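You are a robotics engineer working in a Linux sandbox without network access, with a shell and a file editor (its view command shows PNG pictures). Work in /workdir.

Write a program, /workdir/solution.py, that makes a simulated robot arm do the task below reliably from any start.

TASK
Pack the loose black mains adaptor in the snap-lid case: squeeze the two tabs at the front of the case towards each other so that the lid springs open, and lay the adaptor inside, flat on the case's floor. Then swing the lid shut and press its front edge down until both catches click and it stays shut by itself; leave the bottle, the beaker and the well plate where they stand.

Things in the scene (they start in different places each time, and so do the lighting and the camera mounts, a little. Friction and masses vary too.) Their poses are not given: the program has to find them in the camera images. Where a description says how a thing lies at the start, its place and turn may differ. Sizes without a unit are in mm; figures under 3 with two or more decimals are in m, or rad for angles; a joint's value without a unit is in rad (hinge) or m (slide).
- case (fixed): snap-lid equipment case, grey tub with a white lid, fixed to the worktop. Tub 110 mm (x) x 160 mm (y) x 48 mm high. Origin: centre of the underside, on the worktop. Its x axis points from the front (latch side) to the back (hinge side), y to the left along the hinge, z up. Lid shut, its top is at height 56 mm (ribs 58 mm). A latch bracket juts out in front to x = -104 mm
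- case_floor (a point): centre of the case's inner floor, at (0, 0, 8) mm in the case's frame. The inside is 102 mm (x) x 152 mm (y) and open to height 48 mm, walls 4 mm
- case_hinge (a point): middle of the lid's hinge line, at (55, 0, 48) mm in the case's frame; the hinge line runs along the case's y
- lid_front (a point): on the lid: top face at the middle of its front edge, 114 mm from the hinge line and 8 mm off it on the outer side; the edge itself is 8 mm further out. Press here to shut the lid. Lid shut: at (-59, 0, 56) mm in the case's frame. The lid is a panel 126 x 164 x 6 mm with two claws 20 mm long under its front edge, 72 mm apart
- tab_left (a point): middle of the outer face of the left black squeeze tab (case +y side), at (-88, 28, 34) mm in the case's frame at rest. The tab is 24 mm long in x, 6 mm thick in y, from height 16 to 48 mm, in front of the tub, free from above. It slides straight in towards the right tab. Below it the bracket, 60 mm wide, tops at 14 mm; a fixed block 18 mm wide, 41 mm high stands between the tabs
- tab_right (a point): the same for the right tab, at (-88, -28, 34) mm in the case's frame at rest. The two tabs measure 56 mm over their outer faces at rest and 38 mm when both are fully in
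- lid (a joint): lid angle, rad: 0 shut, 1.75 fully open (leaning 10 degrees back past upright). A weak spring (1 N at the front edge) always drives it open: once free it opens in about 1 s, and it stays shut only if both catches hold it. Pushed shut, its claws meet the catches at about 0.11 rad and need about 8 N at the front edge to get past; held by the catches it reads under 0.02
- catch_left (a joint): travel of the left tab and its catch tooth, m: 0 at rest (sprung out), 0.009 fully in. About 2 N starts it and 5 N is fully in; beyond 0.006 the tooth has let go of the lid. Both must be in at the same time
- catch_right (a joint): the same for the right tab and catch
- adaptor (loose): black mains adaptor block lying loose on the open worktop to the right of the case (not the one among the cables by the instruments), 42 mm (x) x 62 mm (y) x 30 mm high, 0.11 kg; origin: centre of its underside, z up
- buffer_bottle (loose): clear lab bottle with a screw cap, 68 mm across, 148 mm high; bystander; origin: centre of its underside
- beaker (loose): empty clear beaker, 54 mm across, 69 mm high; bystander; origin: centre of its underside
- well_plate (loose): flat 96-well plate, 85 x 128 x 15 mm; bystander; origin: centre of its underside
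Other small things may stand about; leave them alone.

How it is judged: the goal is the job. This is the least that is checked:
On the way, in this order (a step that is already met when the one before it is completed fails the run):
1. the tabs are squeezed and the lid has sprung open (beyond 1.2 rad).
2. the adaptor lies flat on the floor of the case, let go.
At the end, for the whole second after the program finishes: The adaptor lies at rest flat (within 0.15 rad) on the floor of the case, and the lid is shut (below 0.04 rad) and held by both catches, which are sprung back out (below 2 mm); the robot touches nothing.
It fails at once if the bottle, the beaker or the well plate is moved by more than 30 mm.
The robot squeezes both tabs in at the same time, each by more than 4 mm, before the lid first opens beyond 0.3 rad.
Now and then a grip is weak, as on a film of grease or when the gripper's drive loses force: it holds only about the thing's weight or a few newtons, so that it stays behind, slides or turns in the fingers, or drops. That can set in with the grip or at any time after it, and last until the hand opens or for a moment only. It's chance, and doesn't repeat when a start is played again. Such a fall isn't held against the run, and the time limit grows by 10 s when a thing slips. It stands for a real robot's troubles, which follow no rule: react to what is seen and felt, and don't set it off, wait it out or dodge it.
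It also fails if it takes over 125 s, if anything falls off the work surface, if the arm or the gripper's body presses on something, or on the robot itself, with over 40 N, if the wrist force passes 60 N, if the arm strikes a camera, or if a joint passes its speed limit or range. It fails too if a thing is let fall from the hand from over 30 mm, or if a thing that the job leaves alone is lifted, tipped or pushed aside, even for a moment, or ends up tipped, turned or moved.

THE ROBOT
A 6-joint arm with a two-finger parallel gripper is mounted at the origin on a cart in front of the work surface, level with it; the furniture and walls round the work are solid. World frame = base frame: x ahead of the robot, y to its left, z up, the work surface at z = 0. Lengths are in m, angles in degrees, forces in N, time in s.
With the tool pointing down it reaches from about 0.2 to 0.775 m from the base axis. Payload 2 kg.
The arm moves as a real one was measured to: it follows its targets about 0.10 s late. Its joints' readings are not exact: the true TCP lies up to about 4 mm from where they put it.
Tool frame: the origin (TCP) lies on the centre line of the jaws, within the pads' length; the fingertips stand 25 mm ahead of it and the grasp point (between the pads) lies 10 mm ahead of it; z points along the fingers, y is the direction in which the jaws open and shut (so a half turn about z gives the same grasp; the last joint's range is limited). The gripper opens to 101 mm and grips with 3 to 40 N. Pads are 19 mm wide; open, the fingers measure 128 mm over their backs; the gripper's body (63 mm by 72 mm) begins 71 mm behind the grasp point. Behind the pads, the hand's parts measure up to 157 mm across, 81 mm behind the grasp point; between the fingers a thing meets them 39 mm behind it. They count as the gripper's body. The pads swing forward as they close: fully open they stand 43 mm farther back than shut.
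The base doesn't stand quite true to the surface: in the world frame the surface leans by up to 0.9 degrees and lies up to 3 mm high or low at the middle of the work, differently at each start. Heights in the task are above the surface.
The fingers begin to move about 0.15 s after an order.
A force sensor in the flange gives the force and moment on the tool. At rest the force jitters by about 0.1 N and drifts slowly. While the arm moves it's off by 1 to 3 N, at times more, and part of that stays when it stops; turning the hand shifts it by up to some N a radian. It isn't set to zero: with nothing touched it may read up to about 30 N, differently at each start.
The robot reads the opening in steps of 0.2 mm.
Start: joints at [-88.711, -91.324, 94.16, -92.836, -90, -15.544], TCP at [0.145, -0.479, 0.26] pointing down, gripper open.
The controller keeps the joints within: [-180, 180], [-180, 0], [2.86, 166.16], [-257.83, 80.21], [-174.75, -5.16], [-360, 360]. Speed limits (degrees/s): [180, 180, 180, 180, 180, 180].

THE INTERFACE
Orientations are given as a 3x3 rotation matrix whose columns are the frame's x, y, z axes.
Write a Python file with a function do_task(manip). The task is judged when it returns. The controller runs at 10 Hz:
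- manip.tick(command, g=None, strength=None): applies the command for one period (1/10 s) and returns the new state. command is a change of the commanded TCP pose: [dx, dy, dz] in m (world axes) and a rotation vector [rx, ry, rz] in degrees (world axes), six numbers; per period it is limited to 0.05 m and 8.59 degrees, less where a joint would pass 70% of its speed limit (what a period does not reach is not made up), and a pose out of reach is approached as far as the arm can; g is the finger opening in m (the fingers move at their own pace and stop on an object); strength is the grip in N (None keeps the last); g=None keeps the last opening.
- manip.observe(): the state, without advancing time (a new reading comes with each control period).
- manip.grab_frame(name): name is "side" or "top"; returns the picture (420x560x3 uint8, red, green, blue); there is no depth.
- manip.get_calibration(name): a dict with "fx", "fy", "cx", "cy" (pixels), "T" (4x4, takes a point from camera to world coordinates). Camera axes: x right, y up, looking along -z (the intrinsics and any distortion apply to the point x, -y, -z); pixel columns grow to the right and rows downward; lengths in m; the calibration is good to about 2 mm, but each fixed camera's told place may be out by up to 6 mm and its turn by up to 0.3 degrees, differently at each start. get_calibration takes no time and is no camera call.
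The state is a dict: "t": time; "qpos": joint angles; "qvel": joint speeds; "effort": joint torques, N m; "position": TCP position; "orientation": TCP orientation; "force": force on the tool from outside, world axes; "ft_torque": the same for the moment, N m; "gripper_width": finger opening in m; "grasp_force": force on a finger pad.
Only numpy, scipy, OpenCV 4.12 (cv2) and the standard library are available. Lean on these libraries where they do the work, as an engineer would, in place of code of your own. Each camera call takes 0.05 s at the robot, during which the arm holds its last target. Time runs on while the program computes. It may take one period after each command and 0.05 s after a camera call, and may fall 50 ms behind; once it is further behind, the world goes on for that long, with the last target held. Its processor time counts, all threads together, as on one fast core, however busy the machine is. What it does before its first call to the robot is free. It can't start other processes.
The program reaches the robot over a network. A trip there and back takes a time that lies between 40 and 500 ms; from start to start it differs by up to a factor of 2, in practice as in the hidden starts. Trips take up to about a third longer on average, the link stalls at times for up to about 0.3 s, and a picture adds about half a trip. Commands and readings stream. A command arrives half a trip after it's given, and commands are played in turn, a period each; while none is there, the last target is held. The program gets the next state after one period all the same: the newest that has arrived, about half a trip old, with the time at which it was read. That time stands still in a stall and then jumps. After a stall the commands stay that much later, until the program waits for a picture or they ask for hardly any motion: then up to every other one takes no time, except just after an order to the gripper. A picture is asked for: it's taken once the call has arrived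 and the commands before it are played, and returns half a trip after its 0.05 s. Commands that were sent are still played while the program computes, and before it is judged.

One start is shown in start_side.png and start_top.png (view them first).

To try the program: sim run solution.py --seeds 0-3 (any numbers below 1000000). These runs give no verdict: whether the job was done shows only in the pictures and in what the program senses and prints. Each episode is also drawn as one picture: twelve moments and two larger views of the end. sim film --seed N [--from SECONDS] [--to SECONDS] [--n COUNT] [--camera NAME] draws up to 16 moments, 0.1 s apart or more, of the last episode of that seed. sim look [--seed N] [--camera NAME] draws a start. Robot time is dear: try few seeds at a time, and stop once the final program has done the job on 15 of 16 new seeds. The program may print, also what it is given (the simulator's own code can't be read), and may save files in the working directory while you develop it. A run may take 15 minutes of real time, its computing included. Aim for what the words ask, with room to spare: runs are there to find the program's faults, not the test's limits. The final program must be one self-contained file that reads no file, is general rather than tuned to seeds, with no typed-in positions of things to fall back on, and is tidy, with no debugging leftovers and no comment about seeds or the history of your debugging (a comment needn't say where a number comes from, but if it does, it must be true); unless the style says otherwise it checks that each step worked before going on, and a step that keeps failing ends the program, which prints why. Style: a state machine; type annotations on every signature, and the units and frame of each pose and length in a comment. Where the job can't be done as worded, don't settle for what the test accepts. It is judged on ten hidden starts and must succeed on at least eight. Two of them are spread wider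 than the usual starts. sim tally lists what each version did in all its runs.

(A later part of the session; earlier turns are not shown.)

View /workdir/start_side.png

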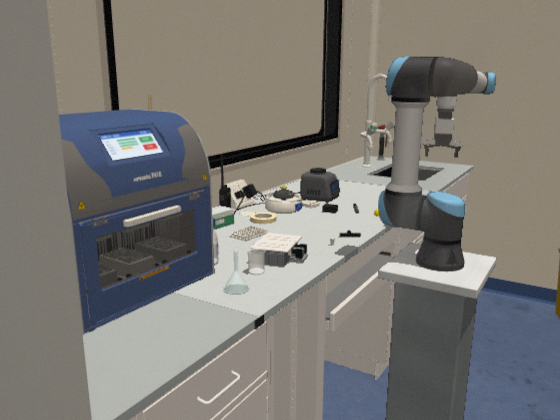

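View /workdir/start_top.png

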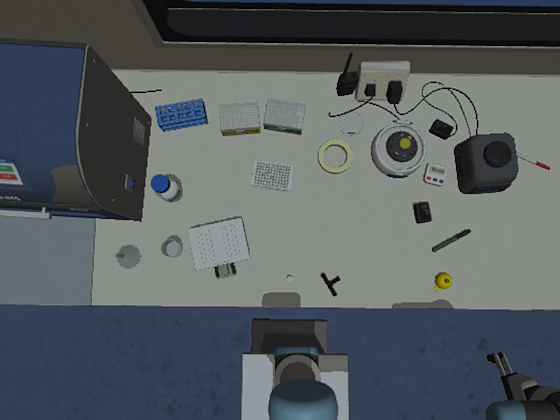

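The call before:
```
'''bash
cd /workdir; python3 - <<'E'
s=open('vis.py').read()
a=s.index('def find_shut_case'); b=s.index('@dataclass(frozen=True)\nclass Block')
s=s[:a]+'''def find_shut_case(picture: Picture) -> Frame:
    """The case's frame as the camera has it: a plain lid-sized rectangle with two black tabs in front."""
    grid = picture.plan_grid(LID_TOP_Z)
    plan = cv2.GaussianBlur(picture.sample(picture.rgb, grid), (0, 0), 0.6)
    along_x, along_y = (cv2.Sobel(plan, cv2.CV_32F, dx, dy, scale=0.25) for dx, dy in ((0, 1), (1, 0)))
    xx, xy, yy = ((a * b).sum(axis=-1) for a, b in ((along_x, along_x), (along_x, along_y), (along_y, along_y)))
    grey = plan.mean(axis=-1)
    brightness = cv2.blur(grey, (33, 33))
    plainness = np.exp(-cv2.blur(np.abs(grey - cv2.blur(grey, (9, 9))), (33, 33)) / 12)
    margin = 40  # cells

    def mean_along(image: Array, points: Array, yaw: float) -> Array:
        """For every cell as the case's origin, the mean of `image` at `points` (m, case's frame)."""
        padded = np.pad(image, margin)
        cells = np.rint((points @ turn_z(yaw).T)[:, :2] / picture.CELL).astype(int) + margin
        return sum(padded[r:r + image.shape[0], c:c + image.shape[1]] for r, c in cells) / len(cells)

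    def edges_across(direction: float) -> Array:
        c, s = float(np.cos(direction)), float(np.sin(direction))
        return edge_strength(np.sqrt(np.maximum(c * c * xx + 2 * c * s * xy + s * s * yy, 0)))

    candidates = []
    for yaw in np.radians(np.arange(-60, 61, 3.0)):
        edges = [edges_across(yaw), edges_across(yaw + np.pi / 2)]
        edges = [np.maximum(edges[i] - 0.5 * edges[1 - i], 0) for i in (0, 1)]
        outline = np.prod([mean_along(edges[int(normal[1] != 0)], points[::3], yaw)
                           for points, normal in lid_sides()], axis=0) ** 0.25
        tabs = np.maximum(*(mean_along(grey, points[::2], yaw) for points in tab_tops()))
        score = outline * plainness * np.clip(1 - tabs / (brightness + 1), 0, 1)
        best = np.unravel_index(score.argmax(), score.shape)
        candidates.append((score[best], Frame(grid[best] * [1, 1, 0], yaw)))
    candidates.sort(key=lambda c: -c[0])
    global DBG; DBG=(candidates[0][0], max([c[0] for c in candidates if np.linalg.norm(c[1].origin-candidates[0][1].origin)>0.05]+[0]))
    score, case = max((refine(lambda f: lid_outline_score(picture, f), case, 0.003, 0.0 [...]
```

```text
0 [0.568 0.078 0.   ] -17.9 [0.35 0.09 0.8 ] [ 0.456 -0.126  0.   ] ['0.88/1.33', '0.16/0.90', '0.30/0.49'] 0.27 0.07
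1 [0.571 0.236 0.   ] 15.5 [0.35 0.17 0.8 ] [ 0.469 -0.333  0.   ] ['0.90/1.37', '0.36/0.92', '0.31/0.52', '0.36/0.39'] 0.28 0.11
2 [ 0.568 -0.032  0.   ] -15.2 [0.25 0.21 0.67] [ 0.443 -0.154  0.   ] ['0.93/1.43', '0.11/0.54'] 0.29 0.05
3 [0.56  0.017 0.   ] 3.1 [0.24 0.21 0.71] [ 0.42  -0.227  0.   ] ['0.85/1.29', '0.23/0.90', '0.31/0.52', '0.53/0.45'] 0.28 0.09
4 [0.489 0.034 0.   ] -13.8 [0.24 0.14 0.65] [ 0.455 -0.286  0.   ] ['0.87/1.43', '0.29/0.95', '0.31/0.55', '0.33/0.38'] 0.27 0.1
5 [0.54  0.124 0.   ] -7.4 [0.23 0.17 0.67] [ 0.352 -0.194  0.   ] ['0.87/1.38', '0.31/0.56', '0.37/0.41'] 0.27 0.07
6 [0.226 0.002 0.   ] -3.8 [0.19 0.18 0.38] [ 0.575 -0.247  0.   ] ['0.91/0.85', '0.36/0.58', '0.31/0.37'] 0.24 0.06
7 [0.547 0.173 0.   ] -9.6 [0.33 0.22 0.75] [ 0.446 -0.115  0.   ] ['0.91/1.38', '0.30/0.55', '0.37/0.42', '0.33/0.38', '0.33/0.34'] 0.28 0.12
8 [0.536 0.155 0.   ] 10.2 [0.27 0.14 0.76] [ 0.427 -0.309  0.   ] ['0.84/1.45', '0.20/0.96', '0.30/0.55'] 0.27 0.07
9 [0.572 0.042 0.   ] 8.3 [0.21 0.18 0.64] [ 0.58  -0.195  0.   ] ['0.86/1.32', '0.35/0.92', '0.30/0.53'] 0.29 0.08
10 [0.493 0.158 0.   ] -11.6 [0.24 0.21 0.71] [ 0.434 -0.253  0.   ] ['0.88/1.05', '0.35/0.61', '0.31/0.53', '0.11/0.36'] 0.3 0.1
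11 [ 0.571 -0.003  0.   ] -17.2 [0.33 0.09 0.76] [ 0.415 -0.298  0.   ] ['0.91/1.29', '0.36/0.94', '0.35/0.59', '0.42/0.44'] 0.29 0.1
12 [0.493 0.099 0.   ] -16.5 [0.28 0.23 0.59] [ 0.535 -0.262  0.   ] ['0.86/1.37', '0.18/0.91', '0.30/0.54'] 0.31 0.08
13 [0.582 0.248 0.   ] -8.3 [0.3  0.19 0.81] [ 0.491 -0.118  0.   ] ['0.91/0.90', '0.39/0.63', '0.32/0.42', '0.66/0.36'] 0.29 0.1
14 [0.585 0.185 0.   ] 12.8 [0.32 0.11 0.8 ] [ 0.354 -0.364  0.   ] ['0.90/1.29', '0.30/0.93', '0.32/0.57', '0.35/0.42'] 0.29 0.09
15 [0.555 0.07  0.   ] -16.1 [0.19 0.12 0.67] [ 0.532 -0.263  0.   ] ['0.93/0.89', '0.41/0.61', '0.32/0.41'] 0.29 0.08
16 [0.518 0.113 0.   ] -6.2 [0.25 0.19 0.68] [ 0.393 -0.365  0.   ] ['0.86/1.43', '0.35/0.96', '0.30/0.53', '0.37/0.39'] 0.29 0.1
17 [0.52  0.125 0.   ] -4.7 [0.26 0.17 0.76] [ 0.519 -0.323  0.   ] ['0.90/0.91', '0.35/0.60', '0.30/0.39'] 0.33 0.07
18 [0.548 0.121 0.   ] -14.7 [0.33 0.21 0.75] [ 0.426 -0.308  0.   ] ['0.84/1.31', '0.16/0.89', '0.30/0.52'] 0.29 0.08
19 [0.521 0.104 0.   ] -15.0 [0.18 0.16 0.64] [ 0.496 -0.291  0.   ] ['0.85/1.37', '0.26/0.73', '0.31/0.55'] 0.32 0.07
20 [0.467 0.198 0.   ] 0.1 [0.4  0.11 0.82] [ 0.505 -0.284  0.   ] ['0.87/0.63', '0.45/0.52'] 0.28 0.05
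21 [0.507 0.048 0.   ] -16.6 [0.22 0.11 0.65] [ 0.446 -0.14   0.   ] ['0.88/1.13', '0.40/0.78', '0.32/0.52', '0.29/0.41'] 0.29 0.08
22 [0.573 0.055 0.   ] 3.5 [0.26 0.11 0.72] [ 0.415 -0.136  0.   ] ['0.85/1.41', '0.31/0.56'] 0.29 0.05
23 [0.611 0.211 0.   ] -16.4 [0.23 0.17 0.69] [ 0.55  -0.274  0.   ] ['0.88/1.26', '0.42/0.95', '0.34/0.58', '0.38/0.41'] 0.29 0.1
24 [0.225 0.012 0.   ] -1.9 [0.22 0.19 0.42] [ 0.37  -0.229  0.   ] ['0.88/1.33', '0.30/0.53', '0.61/0.46', '0.38/0.42'] 0.29 0.1
25 [0.567 0.069 0.   ] -6.6 [0.3 0.2 0.7] [ 0.433 -0.269  0.   ] ['0.83/0.77', '0.46/0.65', '0.35/0.44'] 0.29 0.07
26 [ 0.547 -0.001  0.   ] 6.5 [0.19 0.14 0.66] [ 0.409 -0.217  0.   ] ['0.87/1.01', '0.35/0.64', '0.31/0.43'] 0.27 0.07
27 [0.512 0.171 0.   ] -7.8 [0.29 0.19 0.74] [ 0.534 -0.313  0.   ] ['0.85/1.38', '0.30/0.92', '0.30/0.53', '0.38/0.39'] 0.28 0.09
28 [0.505 0.084 0.   ] -15.7 [0.32 0.16 0.77] [ 0.368 -0.17   0.   ] ['0.88/1.35', '0.30/0.53', '0.55/0.50', '0.37/0.42', '0.51/0.42'] 0.3 0.13
29 [0.514 0.025 0.   ] -9.2 [0.26 0.11 0.66] [ 0.463 -0.224  0.   ] ['0.85/1.34', '0.19/0.89', '0.30/0.53'] 0.28 0.07
30 [0.497 0.07  0.   ] 0.5 [0.3  0.11 0.74] [ 0.411 -0.139  0.   ] ['0.92/1.28', '0.32/0.55', '0.32/0.55', '0.35/0.41'] 0.27 0.09
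31 [0.498 0.018 0.   ] -1.7 [0.27 0.11 0.73] [ 0.527 -0.412  0.   ] ['0.87/1.46', '0.37/0.96', '0.53/0.56', '0.30/0.53'] 0.23 0.08
32 [0.516 0.224 0.   ] -7.0 [0.24 0.12 0.63] [ 0.396 -0.31   0.   ] ['0.86/1.48', '0.24/0.94', '0.31/0.55'] 0.22 0.06
33 [0.579 0.158 0.   ] -9.1 [0.3  0.1  0.71] [ 0.386 -0.369  0.   ] ['0.89/1.44', '0.42/1.00', '0.33/0.59'] 0.29 0.08
34 [0.595 0.172 0.   ] 5.6 [0.24 0.18 0.75] [ 0.427 -0.191  0.   ] ['0.93/0.81', '0.31/0.37'] 0.26 0.05
35 [0.62  0.016 0.   ] 13.8 [0.22 0.13 0.74] [ 0.491 -0.389  0.   ] ['0.86/0.89', '0.31/0.40'] 0.27 0.05
36 [0.564 0.008 0.   ] -3.9 [0.22 0.1  0.66] [ 0.411 -0.316  0.   ] ['0.92/0.94', '0.38/0.64', '0.31/0.39'] 0.29 0.07
37 [0.546 0.171 0.   ] 4.7 [0.26 0.11 0.65] [ 0.393 -0.214  0.   ] ['0.83/1.41', '0.13/0.92', '0.29/0.50'] 0.27 0.06
38 [0.557 0.009 0.   ] 3.6 [0.21 0.09 0.68] [ 0.4   -0.325  0.   ] ['0.87/0.95', '0.35/0.64', '0.31/0.40'] 0.28 0.07
39 [0.54  0.006 0.   ] -8.1 [0.22 0.21 0.64] [ 0.551 -0.185  0.   ] ['0.83/1.40', '0.20/0.88', '0.31/0.56', '0.00/0.43'] 0.27 0.09
40 [0.479 0.135 0.   ] -17.6 [0.3 0.1 0.8] [ 0.435 -0.264  0.   ] ['0.89/0.97', '0.37/0.67', '0.31/0.43'] 0.29 0.07
41 [0.56  0.074 0.   ] 9.8 [0.27 0.13 0.77] [ 0.459 -0.237  0.   ] ['0.84/0.85', '0.33/0.68'] 0.26 0.05
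42 [0.588 0.194 0.   ] 4.1 [0.22 0.12 0.67] [ 0.451 -0.286  0.   ] ['0.92/0.84', '0.43/0.59', '0.32/0.39'] 0.26 0.07
43 [ 0.553 -0.079  0.   ] 12.2 [0.3  0.27 0.75] [ 0.372 -0.402  0.   ] ['0.87/1.40', '0.32/0.56', '0.00/0.44'] 0.28 0.06
44 [0.54  0.051 0.   ] 16.0 [0.35 0.16 0.76] [ 0.467 -0.183  0.   ] ['0.90/1.34', '0.39/0.96', '0.33/0.54'] 0.26 0.07
45 [0.579 0.023 0.   ] 10.1 [0.3  0.12 0.66] [ 0.495 -0.258  0.   ] ['0.88/1.35', '0.34/0.94', '0.34/0.59'] 0.27 0.07
46 [ 0.603 -0.089  0.   ] 4.0 [0.31 0.16 0.74] [ 0.558 -0.348  0.   ] ['0.92/0.87', '0.08/0.55', '0.33/0.52'] 0.28 0.08
47 [0.59  0.131 0.   ] -12.7 [0.32 0.24 0.76] [ 0.633 -0.263  0.   ] ['0.88/1.38', '0.34/0.94', '0.31/0.54'] 0.28 0.08
48 [0.453 0.183 0.   ] 6.5 [0.27 0.13 0.71] [ 0.438 -0.186  0.   ] ['0.87/1.37', '0.35/0.92', '0.30/0.52'] 0.28 0.06
49 [0.564 0.171 0.   ] 1.4 [0.27 0.11 0.71] [ 0.538 -0.328  0.   ] ['0.90/0.97', '0.38/0.66', '0.33/0.44'] 0.26 0.07
50 [0.597 0.044 0.   ] 14.4 [0.28 0.12 0.67] [ 0.383 -0.197  0.   ] ['0.89/1.36'] 0.27 0.03
51 [0.521 0.094 0.   ] -11.5 [0.25 0.2  0.74] [ 0.488 -0.324  0.   ] ['0.87/1.39', '0.32/0.93', '0.31/0.56', '0.34/0.39'] 0.3 0.1
52 [0.552 0.056 0.   ] -17.4 [0.36 0.15 0.8 ] [ 0.392 -0.151  0.   ] ['0.87/1.26', '0.32/0.55', '0.36/0.38', '0.10/0.29'] 0.28 0.09
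53 [0.578 0.138 0.   ] 13.0 [0.26 0.2  0.7 ] [ 0.476 -0.31   0.   ] ['0.88/1.29', '0.25/0.90', '0.22/0.50'] 0.29 0.06
54 [0.545 0.195 0.   ] 0.9 [0.2  0.15 0.63] [ 0.349 -0.347  0.   ] ['0.84/0.91', '0.35/0.54', '0.31/0.34'] 0.25 0.07
55 [0.498 0.227 0.   ] -9.3 [0.34 0.14 0.79] [ 0.484 -0.213  0.   ] ['0.90/1.39', '0.35/0.91', '0.30/0.53'] 0.26 0.08
56 [0.589 0.11  0.   ] 8.2 [0.32 0.16 0.76] [ 0.492 -0.243  0.   ] ['0.85/1.34', '0.41/0.92', '0.31/0.49'] 0.3 0.07
57 [0.585 0.178 0.   ] -6.7 [0.27 0.09 0.68] [ 0.514 -0.276  0.   ] ['0.83/1.37', '0.17/0.89'] 0.3 0.05
58 [0.614 0.161 0.   ] -11.6 [0.27 0.21 0.7 ] [ 0.391 -0.316  0.   ] ['0.92/0.84', '0.41/0.55', '0.33/0.36', '0.35/0.29', '0.27/0.28'] 0.31 0.12
59 [0.578 0.267 0.   ] -4.5 [0.26 0.09 0.66] [ 0.448 -0.193  0.   ] ['0.82/1.37', '0.16/0.88', '0.29/0.53', '0.32/0.36'] 0.31 0.08
60 [0.513 0.029 0.   ] 15.0 [0.33 0.17 0.77] [ 0.599 -0.175  0.   ] ['0.93/0.98', '0.42/0.84', '0.33/0.55'] 0.25 0.07
61 [0.542 0.04  0.   ] 6.9 [0.22 0.2  0.74] [ 0.467 -0.188  0.   ] ['0.85/1.38', '0.26/0.97', '0.30/0.54'] 0.27 0.06
62 [0.592 0.198 0.   ] -8.5 [0.3  0.12 0.69] [ 0.482 -0.2    0.   ] ['0.89/1.39', '0.37/0.89', '0.32/0.56', '0.34/0.41'] 0.26 0.09
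63 [0.523 0.184 0.   ] -1.1 [0.27 0.11 0.71] [ 0.415 -0.253  0.   ] ['0.90/0.87', '0.42/0.61', '0.30/0.36'] 0.27 0.06
64 [0.567 0.061 0.   ] -7.1 [0.21 0.09 0.65] [ 0.524 -0.233  0.   ] ['0.84/1.40', '0.16/0.92', '0.30/0.52'] 0.26 0.06
65 [0.594 0.137 0.   ] -9.9 [0.35 0.12 0.75] [ 0.478 -0.178  0.   ] ['0.92/1.36', '0.42/0.98', '0.33/0.58'] 0.26 0.07
66 [0.603 0.048 0.   ] 3.4 [0.23 0.17 0.74] [ 0.496 -0.135  0.   ] ['0.85/1.19', '0.25/0.88', '0.33/0.49'] 0.26 0.07
67 [0.476 0.104 0.   ] -8.8 [0.31 0.1  0.69] [ 0.382 -0.288  0.   ] ['0.92/1.39', '0.39/0.96', '0.33/0.58'] 0.27 0.07
68 [0.523 0.231 0.   ] 1.7 [0.31 0.12 0.79] [ 0.378 -0.307  0.   ] ['0.89/1.03', '0.45/0.70', '0.35/0.48'] 0.27 0.07
69 [0.471 0.118 0.   ] 7.6 [0.21 0.12 0.66] [ 0.543 -0.273  0.   ] ['0.87/1.13', '0.35/0.61', '0.32/0.57', '0.36/0.40'] 0.24 0.08
70 [0.558 0.167 0.   ] 13.8 [0.27 0.17 0.75] [ 0.418 -0.183  0.   ] ['0.88/0.86', '0.31/0.44', '0.53/0.30', '0.35/0.28'] 0.24 0.1
71 [0.558 0.101 0.   ] 2.4 [0.19 0.16 0.59] [ 0.54 -0.33  0.  ] ['0.90/0.56', '0.32/0.37', '0.41/0.36', '0.36/0.29'] 0.3 0.1
```

```text
seed 0: ran (32.64 s, 0.17 s of it while the program computed)
  peaks (forces smoothed over 0.04 s; joint_speed as a share of its limit): {'wrist_N': 19.86, 'joint_speed': 0.24}
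  printed:
    Frame(origin=array([0.60081049, 0.09590903, 0.        ]), yaw=np.float64(-0.29277574782828364)) 0.4417
seed 0 drawn, picture: /workdir/pics/film_3_0.png
1 run
0 go 0.54 [-270.8 -681.6  260. ] [-270.8 -681.6  260. ] [0. 0. 0.] 100.8 0.0
1 go 0.66 [-270.3 -680.2  259.9] [-270.8 -681.6  260. ] [-0.1 -0.1  0. ] 100.8 0.0
2 go 0.72 [-268.9 -675.9  259.5] [-270.8 -681.6  260. ] [0.  0.  0.1] 100.8 0.0
3 go 0.82 [-266.6 -668.9  258.9] [-270.8 -681.6  260. ] [-0.  -0.4 -0. ] 100.8 0.0
4 go 0.95 [-263.5 -659.5  258. ] [-270.3 -680.2  259.8] [-0.2 -1.2 -0.2] 93.3 0.0
5 go 1.06 [-259.5 -647.7  257. ] [-269.  -676.1  259.4] [-0.7 -0.2 -0.1] 81.9 0.0
6 go 1.13 [-254.9 -633.7  255.8] [-267.4 -671.4  259. ] [-0.2 -0.  -0.3] 71.8 0.0
7 go 1.24 [-249.6 -617.7  254.4] [-264.3 -662.1  258.2] [-1.4 -0.3 -0.2] 54.8 0.0
8 go 1.32 [-243.7 -599.8  252.8] [-261.3 -653.   257.5] [-1.5 -0.9 -0.6] 40.0 0.0
9 go 1.43 [-237.2 -580.3  251.1] [-257.  -640.1  256.3] [-0.4 -1.  -1.7] 26.9 0.0
10 go 1.52 [-230.2 -559.2  249.2] [-252.  -625.1  255. ] [-1.8 -0.2  0.4] 14.2 0.0
11 go 1.66 [-222.8 -536.7  247.2] [-244.3 -602.   253. ] [-0.5 -0.5  0.8] 0.2 0.0
12 go 1.76 [-215.  -513.   245.2] [-238.6 -584.8  251.6] [-1.7 -0.1 -1. ] -0.0 0.0
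13 go 1.82 [-206.8 -488.3  243. ] [-235.2 -574.7  250.6] [-1.4 -1.   0.3] -0.0 0.0
14 go 1.95 [-198.3 -462.7  240.7] [-226.6 -549.   248.3] [ 0.4 -0.2 -0.8] -0.0 0.0
15 go 2.06 [-189.6 -436.4  238.4] [-218.3 -524.1  246.2] [-1.5 -0.7  0.2] -0.0 0.0
16 go 2.12 [-180.6 -409.5  236. ] [-212.9 -508.1  244.8] [-3.  -0.8  0.3] -0.0 0.0
17 go 2.23 [-171.6 -382.2  233.6] [-204.  -481.1  242.4] [-2.3 -0.1  0.5] -0.0 0.0
18 go 2.34 [-162.5 -354.6  231.2] [-194.7 -453.1  239.9] [-1.9  0.4 -0.1] -0.0 0.0
19 go 2.44 [-153.3 -327.   228.8] [-185.9 -426.6  237.6] [-2.8  0.3 -1.7] -0.0 0.0
20 go 2.51 [-144.2 -299.5  226.4] [-179.9 -408.7  236. ] [-3.6 -2.7 -1.4] -0.0 0.0
21 go 2.64 [-135.2 -272.2  224. ] [-167.8 -372.3  232.8] [-2.8 -1.4 -0.5] -0.0 0.0
22 go 2.74 [-126.2 -245.3  221.6] [-158.7 -344.8  230.4] [-2.8  0.6 -2.3] -0.0 0.0
23 go 2.81 [-117.5 -218.9  219.3] [-152.6 -326.4  228.8] [-2.7 -1.4 -0.7] -0.0 0.0
24 go 2.96 [-109.  -193.3  217. ] [-139.  -285.2  225.2] [-4.1 -1.6  0.8] -0.0 0.0
25 go 3.02 [-100.8 -168.6  214.8] [-133.  -267.2  223.6] [-3.3 -3.7  2.5] -0.0 0.0
26 go 3.15 [ -93.  -144.9  212.8] [-122.  -233.8  220.7] [-3.4 -1.4 -0.7] -0.0 0.0
27 go 3.23 [ -85.6 -122.5  210.8] [-114.8 -212.1  218.8] [-2.8 -2.8 -0.9] -0.0 0.0
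28 go 3.35 [ -78.6 -101.4  208.9] [-105.1 -182.6  216.2] [-4.1 -4.4  0.3] -0.0 0.0
29 go 3.46 [-72.1 -81.8 207.2] [ -96.5 -156.3  213.9] [-4.3 -2.   0.3] -0.0 0.0
30 go 3.55 [-66.2 -64.  205.6] [ -89.5 -135.2  212. ] [-3.3 -3.6 -1.5] -0.0 0.0
31 go 3.64 [-60.9 -48.  204.2] [ -82.9 -115.1  210.2] [-5.7 -3.4 -2.2] -0.0 0.0
32 go 3.73 [-56.3 -34.  203. ] [-76.6 -96.2 208.6] [-4.7 -3.   0.1] -0.0 0.0
33 go 3.86 [-52.3 -22.2 202. ] [-68.9 -72.6 206.4] [-4.3 -2.6 -0.3] -0.0 0.0
34 go 3.94 [-49.2 -12.7 201.1] [-64.2 -58.4 205.2] [-5.5 -2.5 -1.6] -0.0 0.0
35 go 4.06 [-46.9  -5.8 200.5] [-58.4 -40.8 203.6] [-4.5 -3.4  1.3] -0.0 0.0
36 go 4.15 [-45.5  -1.5 200.1] [-54.5 -28.9 202.5] [-4.4 -3.9 -0.5] -0.0 0.0
37 go 4.25 [-45.   0. 200.] [-51.  -18.2 201.6] [-4.4 -4.   0.6] -0.0 0.0
38 go 4.34 [-45.    0.  192.1] [-48.4 -10.4 200.9] [-5.4 -4.  -0.8] -0.0 0.0
39 go 4.45 [-45.    0.  172.3] [-46.4  -4.  200.3] [-4.6 -2.8 -0.7] -0.0 0.0
40 go 4.55 [-45.    0.  146.5] [-45.4  -1.  200. ] [-4.9 -2.8  0.1] -0.0 0.0
41 go 4.65 [-45.    0.  120.7] [-44.9  -0.1 196. ] [-4.7 -3.3  0.7] -0.0 0.0
42 go 4.75 [-45.    0.  100.9] [-44.6   0.1 182.5] [-5.2 -4.9  2. ] -0.0 0.0
43 go 4.82 [-45.   0.  93.] [-44.5   0.1 168.5] [-4.6 -3.7  0.3] -0.0 0.0
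44 z0 4.94 [-45.   0.  93.] [-44.6   0.1 137.1] [-3.7 -2.8  1.5] -0.0 0.0
45 z0 5.06 [-45.   0.  93.] [-45.    0.  110.5] [-4.6 -4.4 -1.9] -0.0 0.0
46 z0 5.15 [-45.   0.  93.] [-45.3  -0.1  97.9] [-6.6 -4.4 -1.8] -0.0 0.0
47 z0 5.24 [-45.   0.  93.] [-45.2  -0.1  93.5] [-4.7 -3.7  0. ] -0.0 0.0
48 z0 5.32 [-45.   0.  93.] [-45.1  -0.   93. ] [-4.9 -3.4 -0. ] -0.0 0.0
49 z0 5.46 [-45.   0.  93.] [-45.  -0.  93.] [-5.  -3.6  0.2] -0.0 0.0
50 z0 5.55 [-45.   0.  93.] [-45.   0.  93.] [-4.9 -3.4  0.5] -0.0 0.0
51 z0 5.65 [-45.   0.  93.] [-45.  -0.  93.] [-5.2 -3.2  0.4] -0.0 0.0
52 z0 5.75 [-45.    0.   92.6] [-45.  -0.  93.] [-4.9 -3.3  0. ] -0.0 0.0
53 z0 5.86 [-45.    0.   92.2] [-45.  -0.  93.] [-5.  -3.1  0.2] -0.0 0.0
54 z0 5.96 [-45.    0.   91.8] [-45.   0.  93.] [-5.1 -3.1  0. ] -0.0 0.0
55 z0 6.04 [-45.    0.   91.4] [-45.   -0.   92.8] [-4.9 -3.3  0.3] -0.0 0.0
56 z0 6.15 [-45.   0.  91.] [-45.   -0.   92.4] [-4.9 -3.1  0.1] -0.0 0.0
57 z0 6.24 [-45.    0.   90.6] [-45.   -0.   92.1] [-5.2 -3.1 -0. ] -0.0 0.0
58 z0 6.33 [-45.    0.   90.2] [-45.   -0.   91.7] [-5.  -3.5  0.4] -0.0 0.0
59 z0 6.45 [-45.    0.   89.8] [-45.   -0.   91.2] [-5.1 -3.1  0.2] -0.0 0.0
60 z0 6.54 [-45.    0.   89.4] [-45.   -0.   90.9] [-5.1 -3.4  0.3] -0.0 0.0
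61 z0 6.65 [-45.   0.  89.] [-45.   -0.   90.4] [-4.9 -3.3  0.2] -0.0 0.0
62 z0 6.76 [-45.    0.   88.6] [-45.   0.  90.] [-5.2 -3.2  0.5] -0.0 0.0
63 z0 6.85 [-45.    0.   88.2] [-45.    0.   89.6] [-4.8 -3.1  0.4] -0.0 0.0
64 z0 6.95 [-45.    0.   87.8] [-45.   -0.   89.2] [-5.4 -3.1  0.6] -0.0 0.0
65 z0 7.05 [-45.    0.   87.4] [-45.    0.   88.8] [-5.1 -3.5  0.4] -0.0 0.0
66 z0 7.15 [-45.   0.  87.] [-45.   -0.   88.4] [-5.3 -3.1  0.4] -0.0 0.0
67 z0 7.26 [-45.    0.   86.6] [-45.  -0.  88.] [-5.2 -3.1  0.1] -0.0 0.0
68 z0 7.34 [-45.    0.   86.2] [-45.    0.   87.7] [-4.7 -3.4  0.2] -0.0 0.0
69 z0 7.45 [-45.    0.   85.8] [-45.   -0.   87.2] [-4.8 -3.3  0.3] -0.0 0.0
70 z0 7.55 [-45.    0.   85.4] [-45.    0.   86.8] [-4.7 -3.1  0.4] -0.0 0.0
71 z0 7.60 [-45.   0.  85.] [-45.   -0.   86.6] [-4.8 -3.2  0.2] -0.0 0.0
72 z0 7.72 [-45.    0.   84.6] [-45.   -0.   86.2] [-4.6 -2.8  0.1] -0.0 0.0
73 z0 7.84 [-45.    0.   84.2] [-45.   -0.   85.7] [-4.6 -3.   0.3] -0.0 0.0
74 z0 7.94 [-45.    0.   83.8] [-45.    0.   85.3] [-4.9 -2.9  0.4] -0.0 0.0
75 z0 8.04 [-45.    0.   83.4] [-45.   -0.   84.9] [-5.  -3.   0.2] -0.0 0.0
76 z0 8.16 [-45.   0.  83.] [-45.    0.   84.4] [-5.5 -3.3  1.5] -0.0 0.5
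77 z0 8.26 [-45.    0.   82.6] [-45.    0.   84.1] [-5.7 -3.4  2.5] -0.0 1.0
78 z0 8.34 [-45.    0.   82.2] [-45.    0.   83.8] [-6.9 -3.7  4. ] -0.0 1.5
79 z0 8.46 [-45.    0.   81.8] [-45.    0.1  83.4] [-7.7 -3.7  5.1] -0.0 2.2
80 z0 8.55 [-45.    0.   81.8] [-45.1   0.1  83.1] [-8.3 -3.9  5.9] -0.0 2.8
81 z0 8.65 [-45.    0.   81.8] [-45.1   0.1  82.7] [-8.8 -4.5  7. ] 0.0 3.5
82 z0 8.76 [-45.    0.   81.8] [-45.1   0.1  82.4] [-9.4 -3.9  8.6] 0.0 4.1
83 z0 8.82 [-45.    0.   81.8] [-45.1   0.1  82.2] [-9.9 -4.2  8.8] 0.0 4.3
84 z0 8.95 [-45.    0.   81.8] [-45.1   0.1  82.2] [-10.2  -4.2   9.1] 0.0 4.4
85 z0 9.03 [-45.    0.   81.8] [-45.1   0.1  82.2] [-9.9 -4.3  9. ] 0.0 4.3
86 z0 9.14 [-45.    0.   81.8] [-45.1   0.1  82.2] [-10.   -4.1   9.1] 0.0 4.3
87 z0 9.25 [-45.    0.   81.8] [-45.1   0.1  82.2] [-10.   -4.2   9.1] 0.0 4.3
88 up 9.32 [-45.    0.   83.8] [-45.1   0.1  82.2] [-10.   -4.2   9. ] 0.0 4.3
89 up 9.45 [-45.    0.   85.8] [-45.1   0.1  82.2] [-9.9 -4.3  8.9] 0.0 4.3
90 g 9.56 [-45.    0.   85.8] [-45.1   0.1  82.2] [-9.6 -4.   8.7] 0.0 4.3
91 g 9.62 [-45.    0.   85.8] [-45.1   0.1  82.8] [-8.  -3.8  6.7] 0.0 3.1
92 g 9.75 [-45.    0.   85.8] [-45.    0.   84.6] [-5.4 -4.1  0.8] -0.0 0.5
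93 g 9.84 [-45.    0.   85.8] [-45.    0.   85.6] [-4.8 -3.5  0.4] -0.0 0.0
94 g 9.95 [-45.    0.   85.8] [-45.    0.   85.8] [-4.9 -3.4  0.2] 7.1 0.0
95 g 10.04 [-45.    0.   85.8] [-45.   -0.   85.8] [-5.1 -3.6  0.3] 18.7 0.0
96 g 10.15 [-45.    0.   85.8] [-45.   -0.   85.8] [-4.9 -3.6  0.1] 32.5 0.0
97 g 10.24 [-45.    0.   85.8] [-45.   -0.   85.8] [-4.8 -3.6  0.3] 41.9 0.0
98 z0.042 10.35 [-45.    0.   85.8] [-45.   -0.   85.8] [-4.8 -3.6  0. ] 42.1 0.0
99 z0.042 10.45 [-45.    0.   85.8] [-45.   -0.   85.8] [-4.9 -3.5 -0. ] 42.1 0.0
100 z0.042 10.56 [-45.    0.   85.8] [-45.   -0.   85.8] [-5.1 -3.5  0.2] 42.1 0.0
101 z0.042 10.66 [-45.    0.   85.8] [-45.   -0.   85.8] [-4.6 -3.6  0.1] 42.1 0.0
102 z0.042 10.71 [-45.    0.   85.8] [-45.   -0.   85.8] [-4.9 -3.6 -0.1] 42.1 0.0
103 z0.042 10.84 [-45.    0.   85.8] [-45.   -0.   85.8] [-4.8 -3.5  0.1] 42.1 0.0
104 z0.042 10.95 [-45.    0.   85.8] [-45.   -0.   85.8] [-4.9 -3.5  0.1] 42.1 0.0
105 z0.042 11.06 [-45.    0.   85.8] [-45.   -0.   85.8] [-4.7 -3.8  0. ] 42.1 0.0
106 z0.042 11.13 [-45.    0.   85.3] [-45.   -0.   85.8] [-4.7 -3.8 -0. ] 42.1 0.0
107 z0.042 11.21 [-45.    0.   84.8] [-45.   -0.   85.8] [-4.9 -3.5  0. ] 42.1 0.0
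108 z0.042 11.34 [-45.    0.   84.3] [-45.   -0.   85.8] [-4.9 -3.4 -0. ] 42.1 0.0
109 z0.042 11.43 [-45.    0.   83.8] [-45.    0.   85.7] [-4.7 -3.7 -0.1] 42.1 0.0
110 z0.042 11.54 [-45.    0.   83.3] [-45.   -0.   85.2] [-4.8 -3.6 -0.2] 42.1 0.0
111 z0.042 11.66 [-45.    0.   82.8] [-45.   -0.   84.6] [-4.9 -3.5  0.5] 42.1 0.0
112 z0.042 11.74 [-45.    0.   82.3] [-45.   -0.   84.2] [-4.6 -3.7  0.1] 42.1 0.0
113 z0.042 11.85 [-45.    0.   81.8] [-45.   -0.   83.7] [-4.9 -3.6  0.2] 42.1 0.0
114 z0.042 11.95 [-45.    0.   81.3] [-45.   -0.   83.2] [-4.3 -3.3 -0.2] 42.1 0.0
115 z0.042 12.05 [-45.    0.   80.8] [-45.   -0.   82.7] [-5.  -3.3 -0.3] 42.1 0.0
116 z0.042 12.15 [-45.    0.   80.3] [-45.   -0.   82.2] [-4.5 -3.3  0.1] 42.1 0.0
117 z0.042 12.23 [-45.    0.   79.8] [-45.   -0.   81.7] [-4.9 -3.1  0.2] 42.1 0.0
118 z0.042 12.36 [-45.    0.   79.3] [-45.   -0.   81.1] [-5. -3. -0.] 42.1 0.0
119 z0.042 12.45 [-45.    0.   78.8] [-45.   -0.   80.7] [-5.4 -3.3  0.5] 42.1 0.0
120 z0.042 12.56 [-45.    0.   78.3] [-45.   -0.   80.1] [-5.1 -2.9  0.3] 42.1 0.0
121 z0.042 12.62 [-45.    0.   77.8] [-45.   -0.   79.8] [-4.9 -3.1  0.3] 42.1 0.0
122 z0.042 12.73 [-45.    0.   77.3] [-45.    0.   79.3] [-5.7 -3.4  1.4] 42.1 0.5
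123 z0.042 12.86 [-45.    0.   76.8] [-45.    0.   78.7] [-6.1 -3.6  2.2] 42.1 1.0
124 z0.042 12.96 [-45.    0.   76.3] [-45.    0.   78.2] [-6.7 -3.9  4.2] 42.1 1.8
125 z0.042 13.03 [-45.    0.   76.3] [-45.    0.   77.9] [-7.5 -4.2  5.3] 42.1 2.4
126 z0.042 13.15 [-45.    0.   76.3] [-45.    0.1  77.4] [-8.2 -4.4  6.9] 42.1 3.3
127 z0.042 13.25 [-45.    0.   76.3] [-45.1   0.1  77. ] [-9.5 -4.7  8.5] 42.1 4.1
128 z0.042 13.35 [-45.    0.   76.3] [-45.1   0.1  76.8] [-10.   -5.1   9.4] 42.1 4.5
129 z0.042 13.45 [-45.    0.   76.3] [-45.1   0.1  76.7] [-10.4  -5.1   9.4] 42.1 4.5
130 z0.042 13.56 [-45.    0.   76.3] [-45.1   0.1  76.7] [-10.3  -5.3   9.4] 42.1 4.5
131 z0.042 13.66 [-45.    0.   76.3] [-45.1   0.1  76.7] [-10.   -5.1   9.3] 42.1 4.5
132 z0.042 13.74 [-45.    0.   76.3] [-45.1   0.1  76.7] [-10.1  -5.1   9.3] 42.1 4.5
133 z0.042 13.85 [-45.    0.   77.8] [-45.1   0.1  76.7] [-10.2  -5.1   9.3] 42.1 4.5
134 z0.042 13.93 [-45.    0.   79.3] [-45.1   0.1  76.7] [-10.1  -5.2   9.5] 42.1 4.5
135 g 14.05 [-45.    0.   79.3] [-45.1   0.1  76.7] [-10.5  -5.1   9.2] 42.1 4.5
136 g 14.15 [-45.    0.   79.3] [-45.1   0.1  77.2] [-9.5 -4.3  7. ] 42.1 3.4
137 g 14.23 [-45.    0.   79.3] [-45.1   0.   78.2] [-7.4 -4.2  3.3] 42.1 1.6
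138 g 14.35 [-45.    0.   79.3] [-45.    0.   79.3] [-5.8 -3.7  1.1] 42.1 0.5
139 g 14.44 [-45.    0.   79.3] [-45.    0.   79.3] [-5.  -3.4 -0.1] 48.1 0.0
140 g 14.56 [-45.    0.   79.3] [-45.   -0.   79.3] [-5.  -3.7  0.1] 59.8 0.0
141 g 14.65 [-45.    0.   79.3] [-45.   -0.   79.3] [-5.1 -3.6 -0.2] 60.0 0.0
142 g 14.73 [-45.    0.   79.3] [-45.   -0.   79.3] [-4.9 -3.4 -0.1] 60.0 0.0
143 z0.06 14.84 [-45.    0.   79.3] [-45.   -0.   79.3] [-5.  -3.7 -0.2] 60.0 0.0
144 z0.06 14.94 [-45.    0.   79.3] [-45.    0.   79.3] [-5.  -3.7 -0.2] 60.0 0.0
145 z0.06 15.06 [-45.    0.   79.3] [-45.   -0.   79.3] [-5.1 -3.2 -0.2] 60.0 0.0
146 z0.06 15.14 [-45.    0.   79.3] [-45.   -0.   79.3] [-5.1 -3.4 -0.3] 60.0 0.0
147 z0.06 15.25 [-45.    0.   79.3] [-45.   -0.   79.3] [-5.1 -3.4  0. ] 60.0 0.0
148 z0.06 15.34 [-45.    0.   79.3] [-45.   -0.   79.3] [-5.2 -3.6 -0.2] 60.0 0.0
149 z0.06 15.43 [-45.    0.   79.3] [-45.   -0.   79.3] [-4.9 -3.6  0. ] 60.0 0.0
150 z0.06 15.53 [-45.    0.   79.3] [-45.   -0.   79.3] [-5.2 -3.6 -0.2] 60.0 0.0
151 z0.06 15.65 [-45.    0.   78.8] [-45.   -0.   79.3] [-4.9 -3.7 -0.1] 60.0 0.0
152 z0.06 15.75 [-45.    0.   78.3] [-45.   -0.   79.3] [-4.9 -3.6 -0.3] 60.0 0.0
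153 z0.06 15.85 [-45.    0.   77.8] [-45.    0.   79.3] [-5.1 -3.4  0. ] 60.0 0.0
154 z0.06 15.94 [-45.    0.   77.3] [-45.    0.   79.2] [-5.  -3.2 -0.2] 60.0 0.0
155 z0.06 16.05 [-45.    0.   76.8] [-45.    0.   78.7] [-5.1 -3.6 -0.1] 60.0 0.0
156 z0.06 16.15 [-45.    0.   76.3] [-45.   -0.   78.2] [-5.  -3.3 -0.2] 60.0 0.0
157 z0.06 16.26 [-45.    0.   75.8] [-45.   -0.   77.6] [-4.9 -3.3  0.1] 60.0 0.0
158 z0.06 16.35 [-45.    0.   75.3] [-45.   -0.   77.2] [-5.2 -3.5  0.3] 60.0 0.0
159 z0.06 16.40 [-45.    0.   74.8] [-45.    0.   76.9] [-5.5 -3.8  0.2] 60.0 0.0
160 z0.06 16.56 [-45.    0.   74.3] [-45.   -0.   76.1] [-5.  -3.4  0. ] 60.0 0.0
161 z0.06 16.66 [-45.    0.   73.8] [-45.   -0.   75.6] [-5.1 -3.2  0.3] 60.0 0.0
162 z0.06 16.72 [-45.    0.   73.3] [-45.   -0.   75.3] [-5.3 -2.8  0.2] 60.0 0.0
163 z0.06 16.83 [-45.    0.   72.8] [-45.   -0.   74.7] [-5.  -3.1  0. ] 60.0 0.0
164 z0.06 16.95 [-45.    0.   72.3] [-45.   -0.   74.2] [-4.7 -3.6  0.1] 60.0 0.0
165 z0.06 17.04 [-45.    0.   71.8] [-45.    0.   73.7] [-5.6 -4.   1.8] 60.0 0.5
166 z0.06 17.13 [-45.    0.   71.3] [-45.    0.   73.3] [-6.  -3.6  2.5] 60.0 0.9
167 z0.06 17.24 [-45.    0.   70.8] [-45.    0.   72.8] [-6.8 -4.   3.8] 60.0 1.7
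168 z0.06 17.36 [-45.    0.   70.8] [-45.    0.1  72.3] [-8.1 -4.8  5.4] 60.0 2.6
169 z0.06 17.43 [-45.    0.   70.8] [-45.    0.1  72. ] [-8.5 -5.   6.2] 60.0 3.2
170 z0.06 17.52 [-45.    0.   70.8] [-45.    0.1  71.6] [-9.6 -5.   7.6] 60.0 3.9
171 z0.06 17.66 [-45.    0.   70.8] [-45.1   0.1  71.3] [-10.3  -5.4   8.7] 60.0 4.5
172 z0.06 17.75 [-45.    0.   70.8] [-45.1   0.1  71.2] [-10.3  -5.5   8.7] 60.0 4.5
173 z0.06 17.85 [-45.    0.   70.8] [-45.1   0.1  71.2] [-10.4  -5.4   8.4] 60.0 4.5
174 z0.06 17.93 [-45.    0.   70.8] [-45.    0.1  71.2] [-10.4  -5.4   8.7] 60.0 4.5
175 z0.06 18.02 [-45.    0.   70.8] [-45.    0.1  71.2] [-10.1  -5.4   9. ] 60.0 4.5
176 z0.06 18.15 [-45.    0.   72.3] [-45.    0.1  71.2] [-10.1  -5.5   8.8] 60.0 4.5
177 z0.06 18.25 [-45.    0.   73.8] [-45.    0.1  71.2] [-10.4  -5.6   9. ] 60.0 4.5
178 g 18.36 [-45.    0.   73.8] [-45.1   0.1  71.2] [-10.3  -5.4   8.8] 60.0 4.5
179 g 18.38 [-45.    0.   73.8] [-45.1   0.1  71.3] [-10.2  -5.3   8.7] 60.0 4.5
180 g 18.55 [-45.    0.   73.8] [-45.1   0.   72.9] [-7.  -4.   2.8] 60.0 1.2
181 g 18.64 [-45.    0.   73.8] [-45.    0.   73.7] [-6.2 -3.7  1.1] 60.0 0.5
182 g 18.73 [-45.    0.   73.8] [-45.    0.   73.8] [-5.2 -3.   0.2] 65.1 0.0
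183 g 18.84 [-45.    0.   73.8] [-45.    0.   73.8] [-5.4 -3.3 -0.1] 78.7 0.0
184 g 18.96 [-45.    0.   73.8] [-45.   -0.   73.8] [-5.1 -3.4 -0.2] 80.0 0.0
185 g 19.06 [-45.    0.   73.8] [-45.   -0.   73.8] [-5.2 -3.4 -0. ] 80.0 0.0
186 z0.08 19.16 [-45.    0.   73.8] [-45.    0.   73.8] [-5.1 -3.3 -0.2] 80.0 0.0
187 z0.08 19.26 [-45.    0.   73.8] [-45.   -0.   73.8] [-5.2 -3.2 -0.3] 80.0 0.0
188 z0.08 19.35 [-45.    0.   73.8] [-45.    0.   73.8] [-5.1 -3.3 -0.3] 80.0 0.0
189 z0.08 19.46 [-45.    0.   73.8] [-45.   -0.   73.8] [-5.2 -3.3 -0.1] 80.0 0.0
190 z0.08 19.52 [-45.    0.   73.8] [-45.   -0.   73.8] [-5.1 -3.3 -0.1] 80.0 0.0
191 z0.08 19.66 [-45.    0.   73.8] [-45.   -0.   73.8] [-5.2 -3.1 -0.2] 80.0 0.0
192 z0.08 19.73 [-45.    0.   73.8] [-45.   -0.   73.8] [-4.9 -3.3 -0. ] 80.0 0.0
193 z0.08 19.85 [-45.    0.   73.8] [-45.   -0.   73.8] [-5.1 -3.3 -0.3] 80.0 0.0
194 z0.08 19.94 [-45.    0.   73.3] [-45.    0.   73.8] [-5.1 -3.2 -0.2] 80.0 0.0
195 z0.08 20.02 [-45.    0.   72.8] [-45.   -0.   73.8] [-5.2 -3.2 -0.1] 80.0 0.0
196 z0.08 20.12 [-45.    0.   72.3] [-45.   -0.   73.8] [-5.2 -3.3 -0.2] 80.0 0.0
197 z0.08 20.25 [-45.    0.   71.8] [-45.    0.   73.6] [-5.1 -3.3 -0.2] 80.0 0.0
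198 z0.08 20.36 [-45.    0.   71.3] [-45.    0.   73.1] [-5.2 -3.4 -0.2] 80.0 0.0
199 z0.08 20.46 [-45.    0.   70.8] [-45.   -0.   72.6] [-4.9 -3.4 -0.1] 80.0 0.0
200 z0.08 20.55 [-45.    0.   70.3] [-45.   -0.   72.2] [-4.7 -3.5 -0.2] 80.0 0.0
201 z0.08 20.64 [-45.    0.   69.8] [-45.    0.   71.7] [-4.4 -3.6 -0.1] 80.0 0.0
202 z0.08 20.73 [-45.    0.   69.3] [-45.   -0.   71.3] [-5.1 -3.1 -0.2] 80.0 0.0
203 z0.08 20.84 [-45.    0.   68.8] [-45.   -0.   70.7] [-4.8 -3.4  0.4] 80.0 0.0
204 z0.08 20.95 [-45.    0.   68.3] [-45.   -0.   70.2] [-5.2 -3.3  0.3] 80.0 0.0
205 z0.08 21.06 [-45.    0.   67.8] [-45.   -0.   69.6] [-5.  -3.5  0.3] 80.0 0.0
206 z0.08 21.12 [-45.    0.   67.3] [-45.   -0.   69.3] [-5.1 -3.2  0.4] 80.0 0.0
207 z0.08 21.25 [-45.    0.   66.8] [-45.    0.   68.7] [-4.8 -3.2  0.5] 80.0 0.0
208 z0.08 21.32 [-45.    0.   66.3] [-45.   -0.   68.3] [-5.4 -2.9 -0. ] 80.0 0.0
209 z0.08 21.44 [-45.    0.   65.8] [-45.   -0.   67.7] [-5.3 -3.   0.7] 80.0 0.0
210 z0.08 21.55 [-45.    0.   65.3] [-45.   -0.   67.2] [-5.6 -2.8  0.3] 80.0 0.0
211 z0.08 21.64 [-45.    0.   64.8] [-45.   -0.   66.7] [-5.1 -2.8 -0. ] 80.0 0.0
212 z0.08 21.70 [-45.    0.   64.3] [-45.   -0.   66.4] [-5.2 -3.3  0. ] 80.0 0.0
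213 z0.08 21.85 [-45.    0.   63.8] [-45.   -0.   65.7] [-4.5 -2.9  0.7] 80.0 0.0
214 z0.08 21.93 [-45.    0.   63.3] [-45.   -0.   65.2] [-4.9 -3.1  1. ] 80.0 0.0
215 z0.08 22.02 [-45.    0.   62.8] [-45.   -0.   64.8] [-5.1 -3.   0.5] 80.0 0.0
216 z0.08 22.14 [-45.    0.   62.3] [-45.   -0.   64.2] [-4.8 -3.   0.6] 80.0 0.1
217 z0.08 22.15 [-45.    0.   61.8] [-45.    0.   64.2] [-5.4 -3.1  0.7] 80.0 0.3
218 z0.08 22.34 [-45.    0.   61.3] [-45.    0.   63.3] [-6.4 -3.4  2.7] 80.0 1.3
219 z0.08 22.45 [-45.    0.   60.8] [-45.   0.  63.] [-7.  -3.7  3.9] 80.0 1.7
220 z0.08 22.56 [-45.    0.   60.8] [-45.    0.   62.8] [-7.3 -4.2  4.4] 80.0 2.0
221 z0.08 22.66 [-45.    0.   60.8] [-45.    0.1  62.5] [-8.3 -4.4  5.8] 80.0 2.7
222 z0.08 22.75 [-45.    0.   60.8] [-45.    0.1  62.1] [-8.8 -4.5  6.9] 80.0 3.4
223 z0.08 22.85 [-45.    0.   60.8] [-45.    0.1  61.7] [-9.6 -4.5  8.5] 80.0 4.2
224 z0.08 22.93 [-45.    0.   60.8] [-45.    0.1  61.4] [-10.5  -4.8   9.6] 80.0 4.7
225 z0.08 23.05 [-45.    0.   60.8] [-45.    0.1  61.3] [-10.6  -5.3  10.2] 80.0 4.8
226 z0.08 23.16 [-45.    0.   60.8] [-45.    0.1  61.3] [-10.6  -5.3  10.1] 80.0 4.8
227 z0.08 23.25 [-45.    0.   60.8] [-45.    0.1  61.3] [-10.4  -5.2   9.9] 80.0 4.8
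228 z0.08 23.36 [-45.    0.   62.3] [-45.    0.1  61.3] [-10.3  -5.3  10.1] 80.0 4.8
229 z0.08 23.46 [-45.    0.   63.8] [-45.    0.1  61.3] [-10.4  -5.3  10.1] 80.0 4.8
230 up 23.56 [-45.    0.   82.8] [-45.    0.1  61.3] [-10.4  -5.4  10. ] 80.0 4.8
231 up 23.62 [-45.    0.  101.8] [-45.1   0.1  61.4] [-9.8 -5.2  9.1] 80.0 4.5
232 up 23.76 [-45.    0.  101.8] [-45.1   0.   62.8] [-7.6 -4.2  4.1] 80.0 1.9
233 up 23.81 [-45.    0.  101.8] [-45.1  -0.   63.8] [-3.5 -2.8 -1.4] 80.0 0.4
234 up 23.94 [-45.    0.  101.8] [-45.1  -0.   81.9] [-3.  -3.2 -0.5] 80.0 0.0
235 up 24.05 [-45.    0.  101.8] [-44.5   0.2  98.9] [-5.9 -2.5  0.9] 80.0 0.0
236 up 24.06 [-45.    0.  101.8] [-44.4   0.2  99.5] [-5.5 -3.1  0.3] 80.0 0.0
237 up 24.06 [-45.    0.  101.8] [-44.4   0.2  99.5] [-5.5 -3.1  0.3] 80.0 0.0
238 up 24.34 [-45.    0.  101.8] [-45.    0.  101.8] [-4.6 -3.6 -0.4] 51.8 0.0
239 up 24.44 [-45.    0.  101.8] [-45.   -0.  101.8] [-4.7 -3.3 -0.3] 39.1 0.0
240 up 24.56 [-45.    0.  101.8] [-45.   -0.  101.8] [-4.7 -3.3 -0.4] 24.1 0.0
241 up 24.66 [-45.    0.  101.8] [-45.   -0.  101.8] [-4.7 -3.1 -0.4] 11.4 0.0
242 up 24.74 [-45.    0.  101.8] [-45.   -0.  101.8] [-4.7 -3.6 -0.1] 1.1 0.0
243 up 24.83 [-45.    0.  101.8] [-45.   -0.  101.8] [-4.9 -3.2 -0.1] 0.0 0.0
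244 up 24.95 [-52.8  -9.4 101.8] [-45.   -0.  101.8] [-4.5 -3.4 -0.3] -0.0 0.0
245 up 25.02 [-70.  -30.  101.8] [-45.   -0.  101.8] [-4.9 -3.1 -0. ] -0.0 0.0
246 up 25.13 [-87.2 -50.6 101.8] [-45.   -0.  101.8] [-4.5 -3.  -0.2] -0.0 0.0
247 up 25.23 [-95.  -60.  101.8] [-48.5  -4.3 101.7] [-2.6 -3.6  0.5] -0.0 0.0
248 up 25.34 [-95.  -60.   84.3] [-61.  -19.5 101.8] [-6.9 -5.   0.3] -0.0 0.0
249 up 25.44 [-95.  -60.   66.8] [-76.4 -38.1 102. ] [-5.1 -3.2 -1.1] -0.0 0.0
250 x 25.56 [-95.  -60.   66.8] [-90.6 -54.9 101.7] [-5.7 -4.1  1. ] -0.0 0.0
251 x 25.62 [-95.  -60.   66.8] [-93.1 -58.4  97.7] [-4.9 -4.4  1.7] -0.0 0.0
252 x 25.72 [-95.  -60.   66.8] [-94.5 -59.8  82.3] [-6.8 -3.2  0.4] -0.0 0.0
253 x 25.78 [-95.  -60.   66.8] [-95.1 -60.   71.9] [-5.4 -2.5 -1.9] -0.0 0.0
254 x 25.78 [-95.  -60.   66.8] [-95.1 -60.   71.9] [-5.4 -2.5 -1.9] -0.0 0.0
255 x 26.04 [-95.  -60.   66.8] [-95.  -60.   66.8] [-5.  -3.5  0.8] -0.0 0.0
256 x 26.13 [-95.  -60.   66.8] [-95.  -60.   66.8] [-5.1 -3.4  0.4] -0.0 0.0
257 x 26.25 [-95.  -60.   66.8] [-95.  -60.   66.8] [-4.8 -3.2  0.6] -0.0 0.0
258 x 26.34 [-94.5 -60.   66.8] [-95.  -60.   66.8] [-4.9 -3.4  0.5] -0.0 0.0
259 x 26.45 [-94.  -60.   66.8] [-95.  -60.   66.8] [-5.  -3.3  0.5] -0.0 0.0
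260 x 26.52 [-93.5 -60.   66.8] [-95.  -60.   66.8] [-5.1 -3.2  0.7] -0.0 0.0
261 x 26.65 [-93.  -60.   66.8] [-94.6 -60.   66.8] [-5.  -3.3  0.4] -0.0 0.0
262 x 26.75 [-92.5 -60.   66.8] [-94.1 -60.   66.8] [-5.  -3.6  0.2] -0.0 0.0
263 x 26.80 [-92.  -60.   66.8] [-93.9 -60.   66.8] [-5.1 -3.7  0.2] -0.0 0.0
264 x 26.92 [-91.5 -60.   66.8] [-93.3 -60.   66.8] [-5.2 -3.4  0. ] -0.0 0.0
265 x 26.92 [-91.  -60.   66.8] [-93.3 -60.   66.8] [-5.2 -3.4  0. ] -0.0 0.0
266 x 27.13 [-90.5 -60.   66.8] [-92.2 -60.   66.8] [-5.  -3.4  0. ] -0.0 0.0
267 x 27.22 [-90.  -60.   66.8] [-92.  -60.   66.8] [-5.2 -3.2 -0.1] -0.0 0.0
268 x 27.32 [-89.5 -60.   66.8] [-91.9 -60.   66.8] [-5.  -2.8  0.1] -0.0 0.0
269 x 27.45 [-89.  -60.   66.8] [-91.4 -60.   66.8] [-5.2 -3.2  0.3] -0.0 0.0
270 x 27.53 [-88.5 -60.   66.8] [-91.  -60.   66.8] [-5.1 -3.   0.4] -0.0 0.0
271 x 27.65 [-88.  -60.   66.8] [-90.4 -60.   66.8] [-5.4 -3.3  0.1] -0.0 0.0
272 x 27.75 [-87.5 -60.   66.8] [-89.9 -60.   66.8] [-5.5 -3.4  0.1] -0.0 0.0
273 x 27.85 [-87.  -60.   66.8] [-89.4 -60.   66.8] [-5.9 -3.4  0.1] -0.0 0.0
274 x 27.95 [-86.5 -60.   66.8] [-88.9 -60.   66.8] [-5.5 -3.6  0.3] -0.0 0.0
275 x 28.04 [-86.  -60.   66.8] [-88.4 -60.   66.8] [-5.4 -3.4  0.4] -0.0 0.0
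276 x 28.13 [-85.5 -60.   66.8] [-88.  -60.   66.8] [-5.7 -3.   0.2] -0.0 0.0
277 x 28.25 [-85.  -60.   66.8] [-87.4 -60.   66.8] [-5.6 -3.4 -0.4] -0.0 0.0
278 x 28.36 [-84.5 -60.   66.8] [-86.9 -60.   66.8] [-5.4 -3.1  0.3] -0.0 0.0
279 x 28.40 [-84.  -60.   66.8] [-86.7 -60.   66.8] [-5.4 -3.3  0.3] -0.0 0.0
280 x 28.42 [-83.5 -60.   66.8] [-86.6 -60.   66.8] [-5.8 -3.2  0.5] -0.0 0.0
281 x 28.42 [-83.  -60.   66.8] [-86.6 -60.   66.8] [-5.8 -3.2  0.5] -0.0 0.0
282 x 28.73 [-82.5 -60.   66.8] [-85.  -60.   66.8] [-5.4 -3.   0.2] -0.0 0.0
283 x 28.85 [-82.  -60.   66.8] [-84.5 -60.   66.8] [-5.3 -3.  -0.1] -0.0 0.0
284 x 28.90 [-81.5 -60.   66.8] [-84.3 -60.   66.8] [-5.5 -3.3  0.1] -0.0 0.0
285 x 29.04 [-81.  -60.   66.8] [-83.7 -60.   66.8] [-5.4 -3.1 -0. ] -0.0 0.0
286 x 29.12 [-80.5 -60.   66.8] [-83.2 -60.   66.8] [-5.1 -3.2  0.2] -0.0 0.0
287 x 29.25 [-80.  -60.   66.8] [-82.6 -60.   66.8] [-5.7 -3.4 -0. ] -0.0 0.0
288 x 29.35 [-79.5 -60.   66.8] [-82.1 -60.   66.8] [-5.4 -3.1  0.6] -0.0 0.0
289 x 29.45 [-79.  -60.   66.8] [-81.6 -60.   66.8] [-5.6 -3.2 -0. ] -0.0 0.0
290 x 29.56 [-78.5 -60.   66.8] [-81.1 -60.   66.8] [-5.7 -3.1 -0.4] -0.0 0.0
291 x 29.66 [-78.  -60.   66.8] [-80.6 -60.   66.8] [-6.8 -3.5 -0. ] -0.0 0.8
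292 x 29.74 [-77.5 -60.   66.8] [-80.5 -60.   66.7] [-9.2 -3.3  0.8] -0.0 2.1
293 x 29.85 [-77.5 -60.   66.8] [-80.4 -60.   66.4] [-12.5  -3.6   0.9] -0.0 3.6
294 x 29.93 [-77.5 -60.   66.8] [-80.3 -60.   66.3] [-15.2  -4.1   1.4] -0.0 4.9
295 x 30.06 [-77.5 -60.   66.8] [-80.1 -60.1  66. ] [-18.9  -4.9   2.4] 0.0 6.8
296 x 30.14 [-77.5 -60.   66.8] [-80.  -60.1  65.9] [-21.5  -5.3   3. ] 0.0 8.1
297 x 30.15 [-77.5 -60.   66.8] [-80.  -60.1  65.9] [-21.9  -5.5   3. ] 0.0 8.2
298 x 30.35 [-77.5 -60.   66.8] [-79.9 -60.1  65.6] [-24.5  -5.5   3.2] 0.0 9.7
299 x 30.45 [-77.5 -60.   66.8] [-79.9 -60.1  65.6] [-24.7  -5.7   3.5] 0.0 9.7
300 x 30.53 [-77.5 -60.   66.8] [-79.9 -60.1  65.6] [-24.6  -5.6   3.7] 0.0 9.7
301 b 30.63 [-82.5 -60.   66.8] [-79.9 -60.1  65.6] [-24.7  -5.9   3.5] 0.0 9.7
302 b 30.73 [-87.5 -60.   66.8] [-79.9 -60.1  65.6] [-24.5  -5.8   3.5] 0.0 9.7
303 b 30.85 [-87.5 -60.   79.8] [-79.9 -60.1  65.6] [-24.4  -5.5   3.5] 0.0 9.7
304 b 30.95 [-87.5 -60.  103.8] [-80.6 -60.   66. ] [-10.   -3.7   2. ] -0.0 2.4
305 b 31.04 [-87.5 -60.  116.8] [-83.2 -60.   66.8] [-4.7 -3.2 -0.5] -0.0 0.0
```

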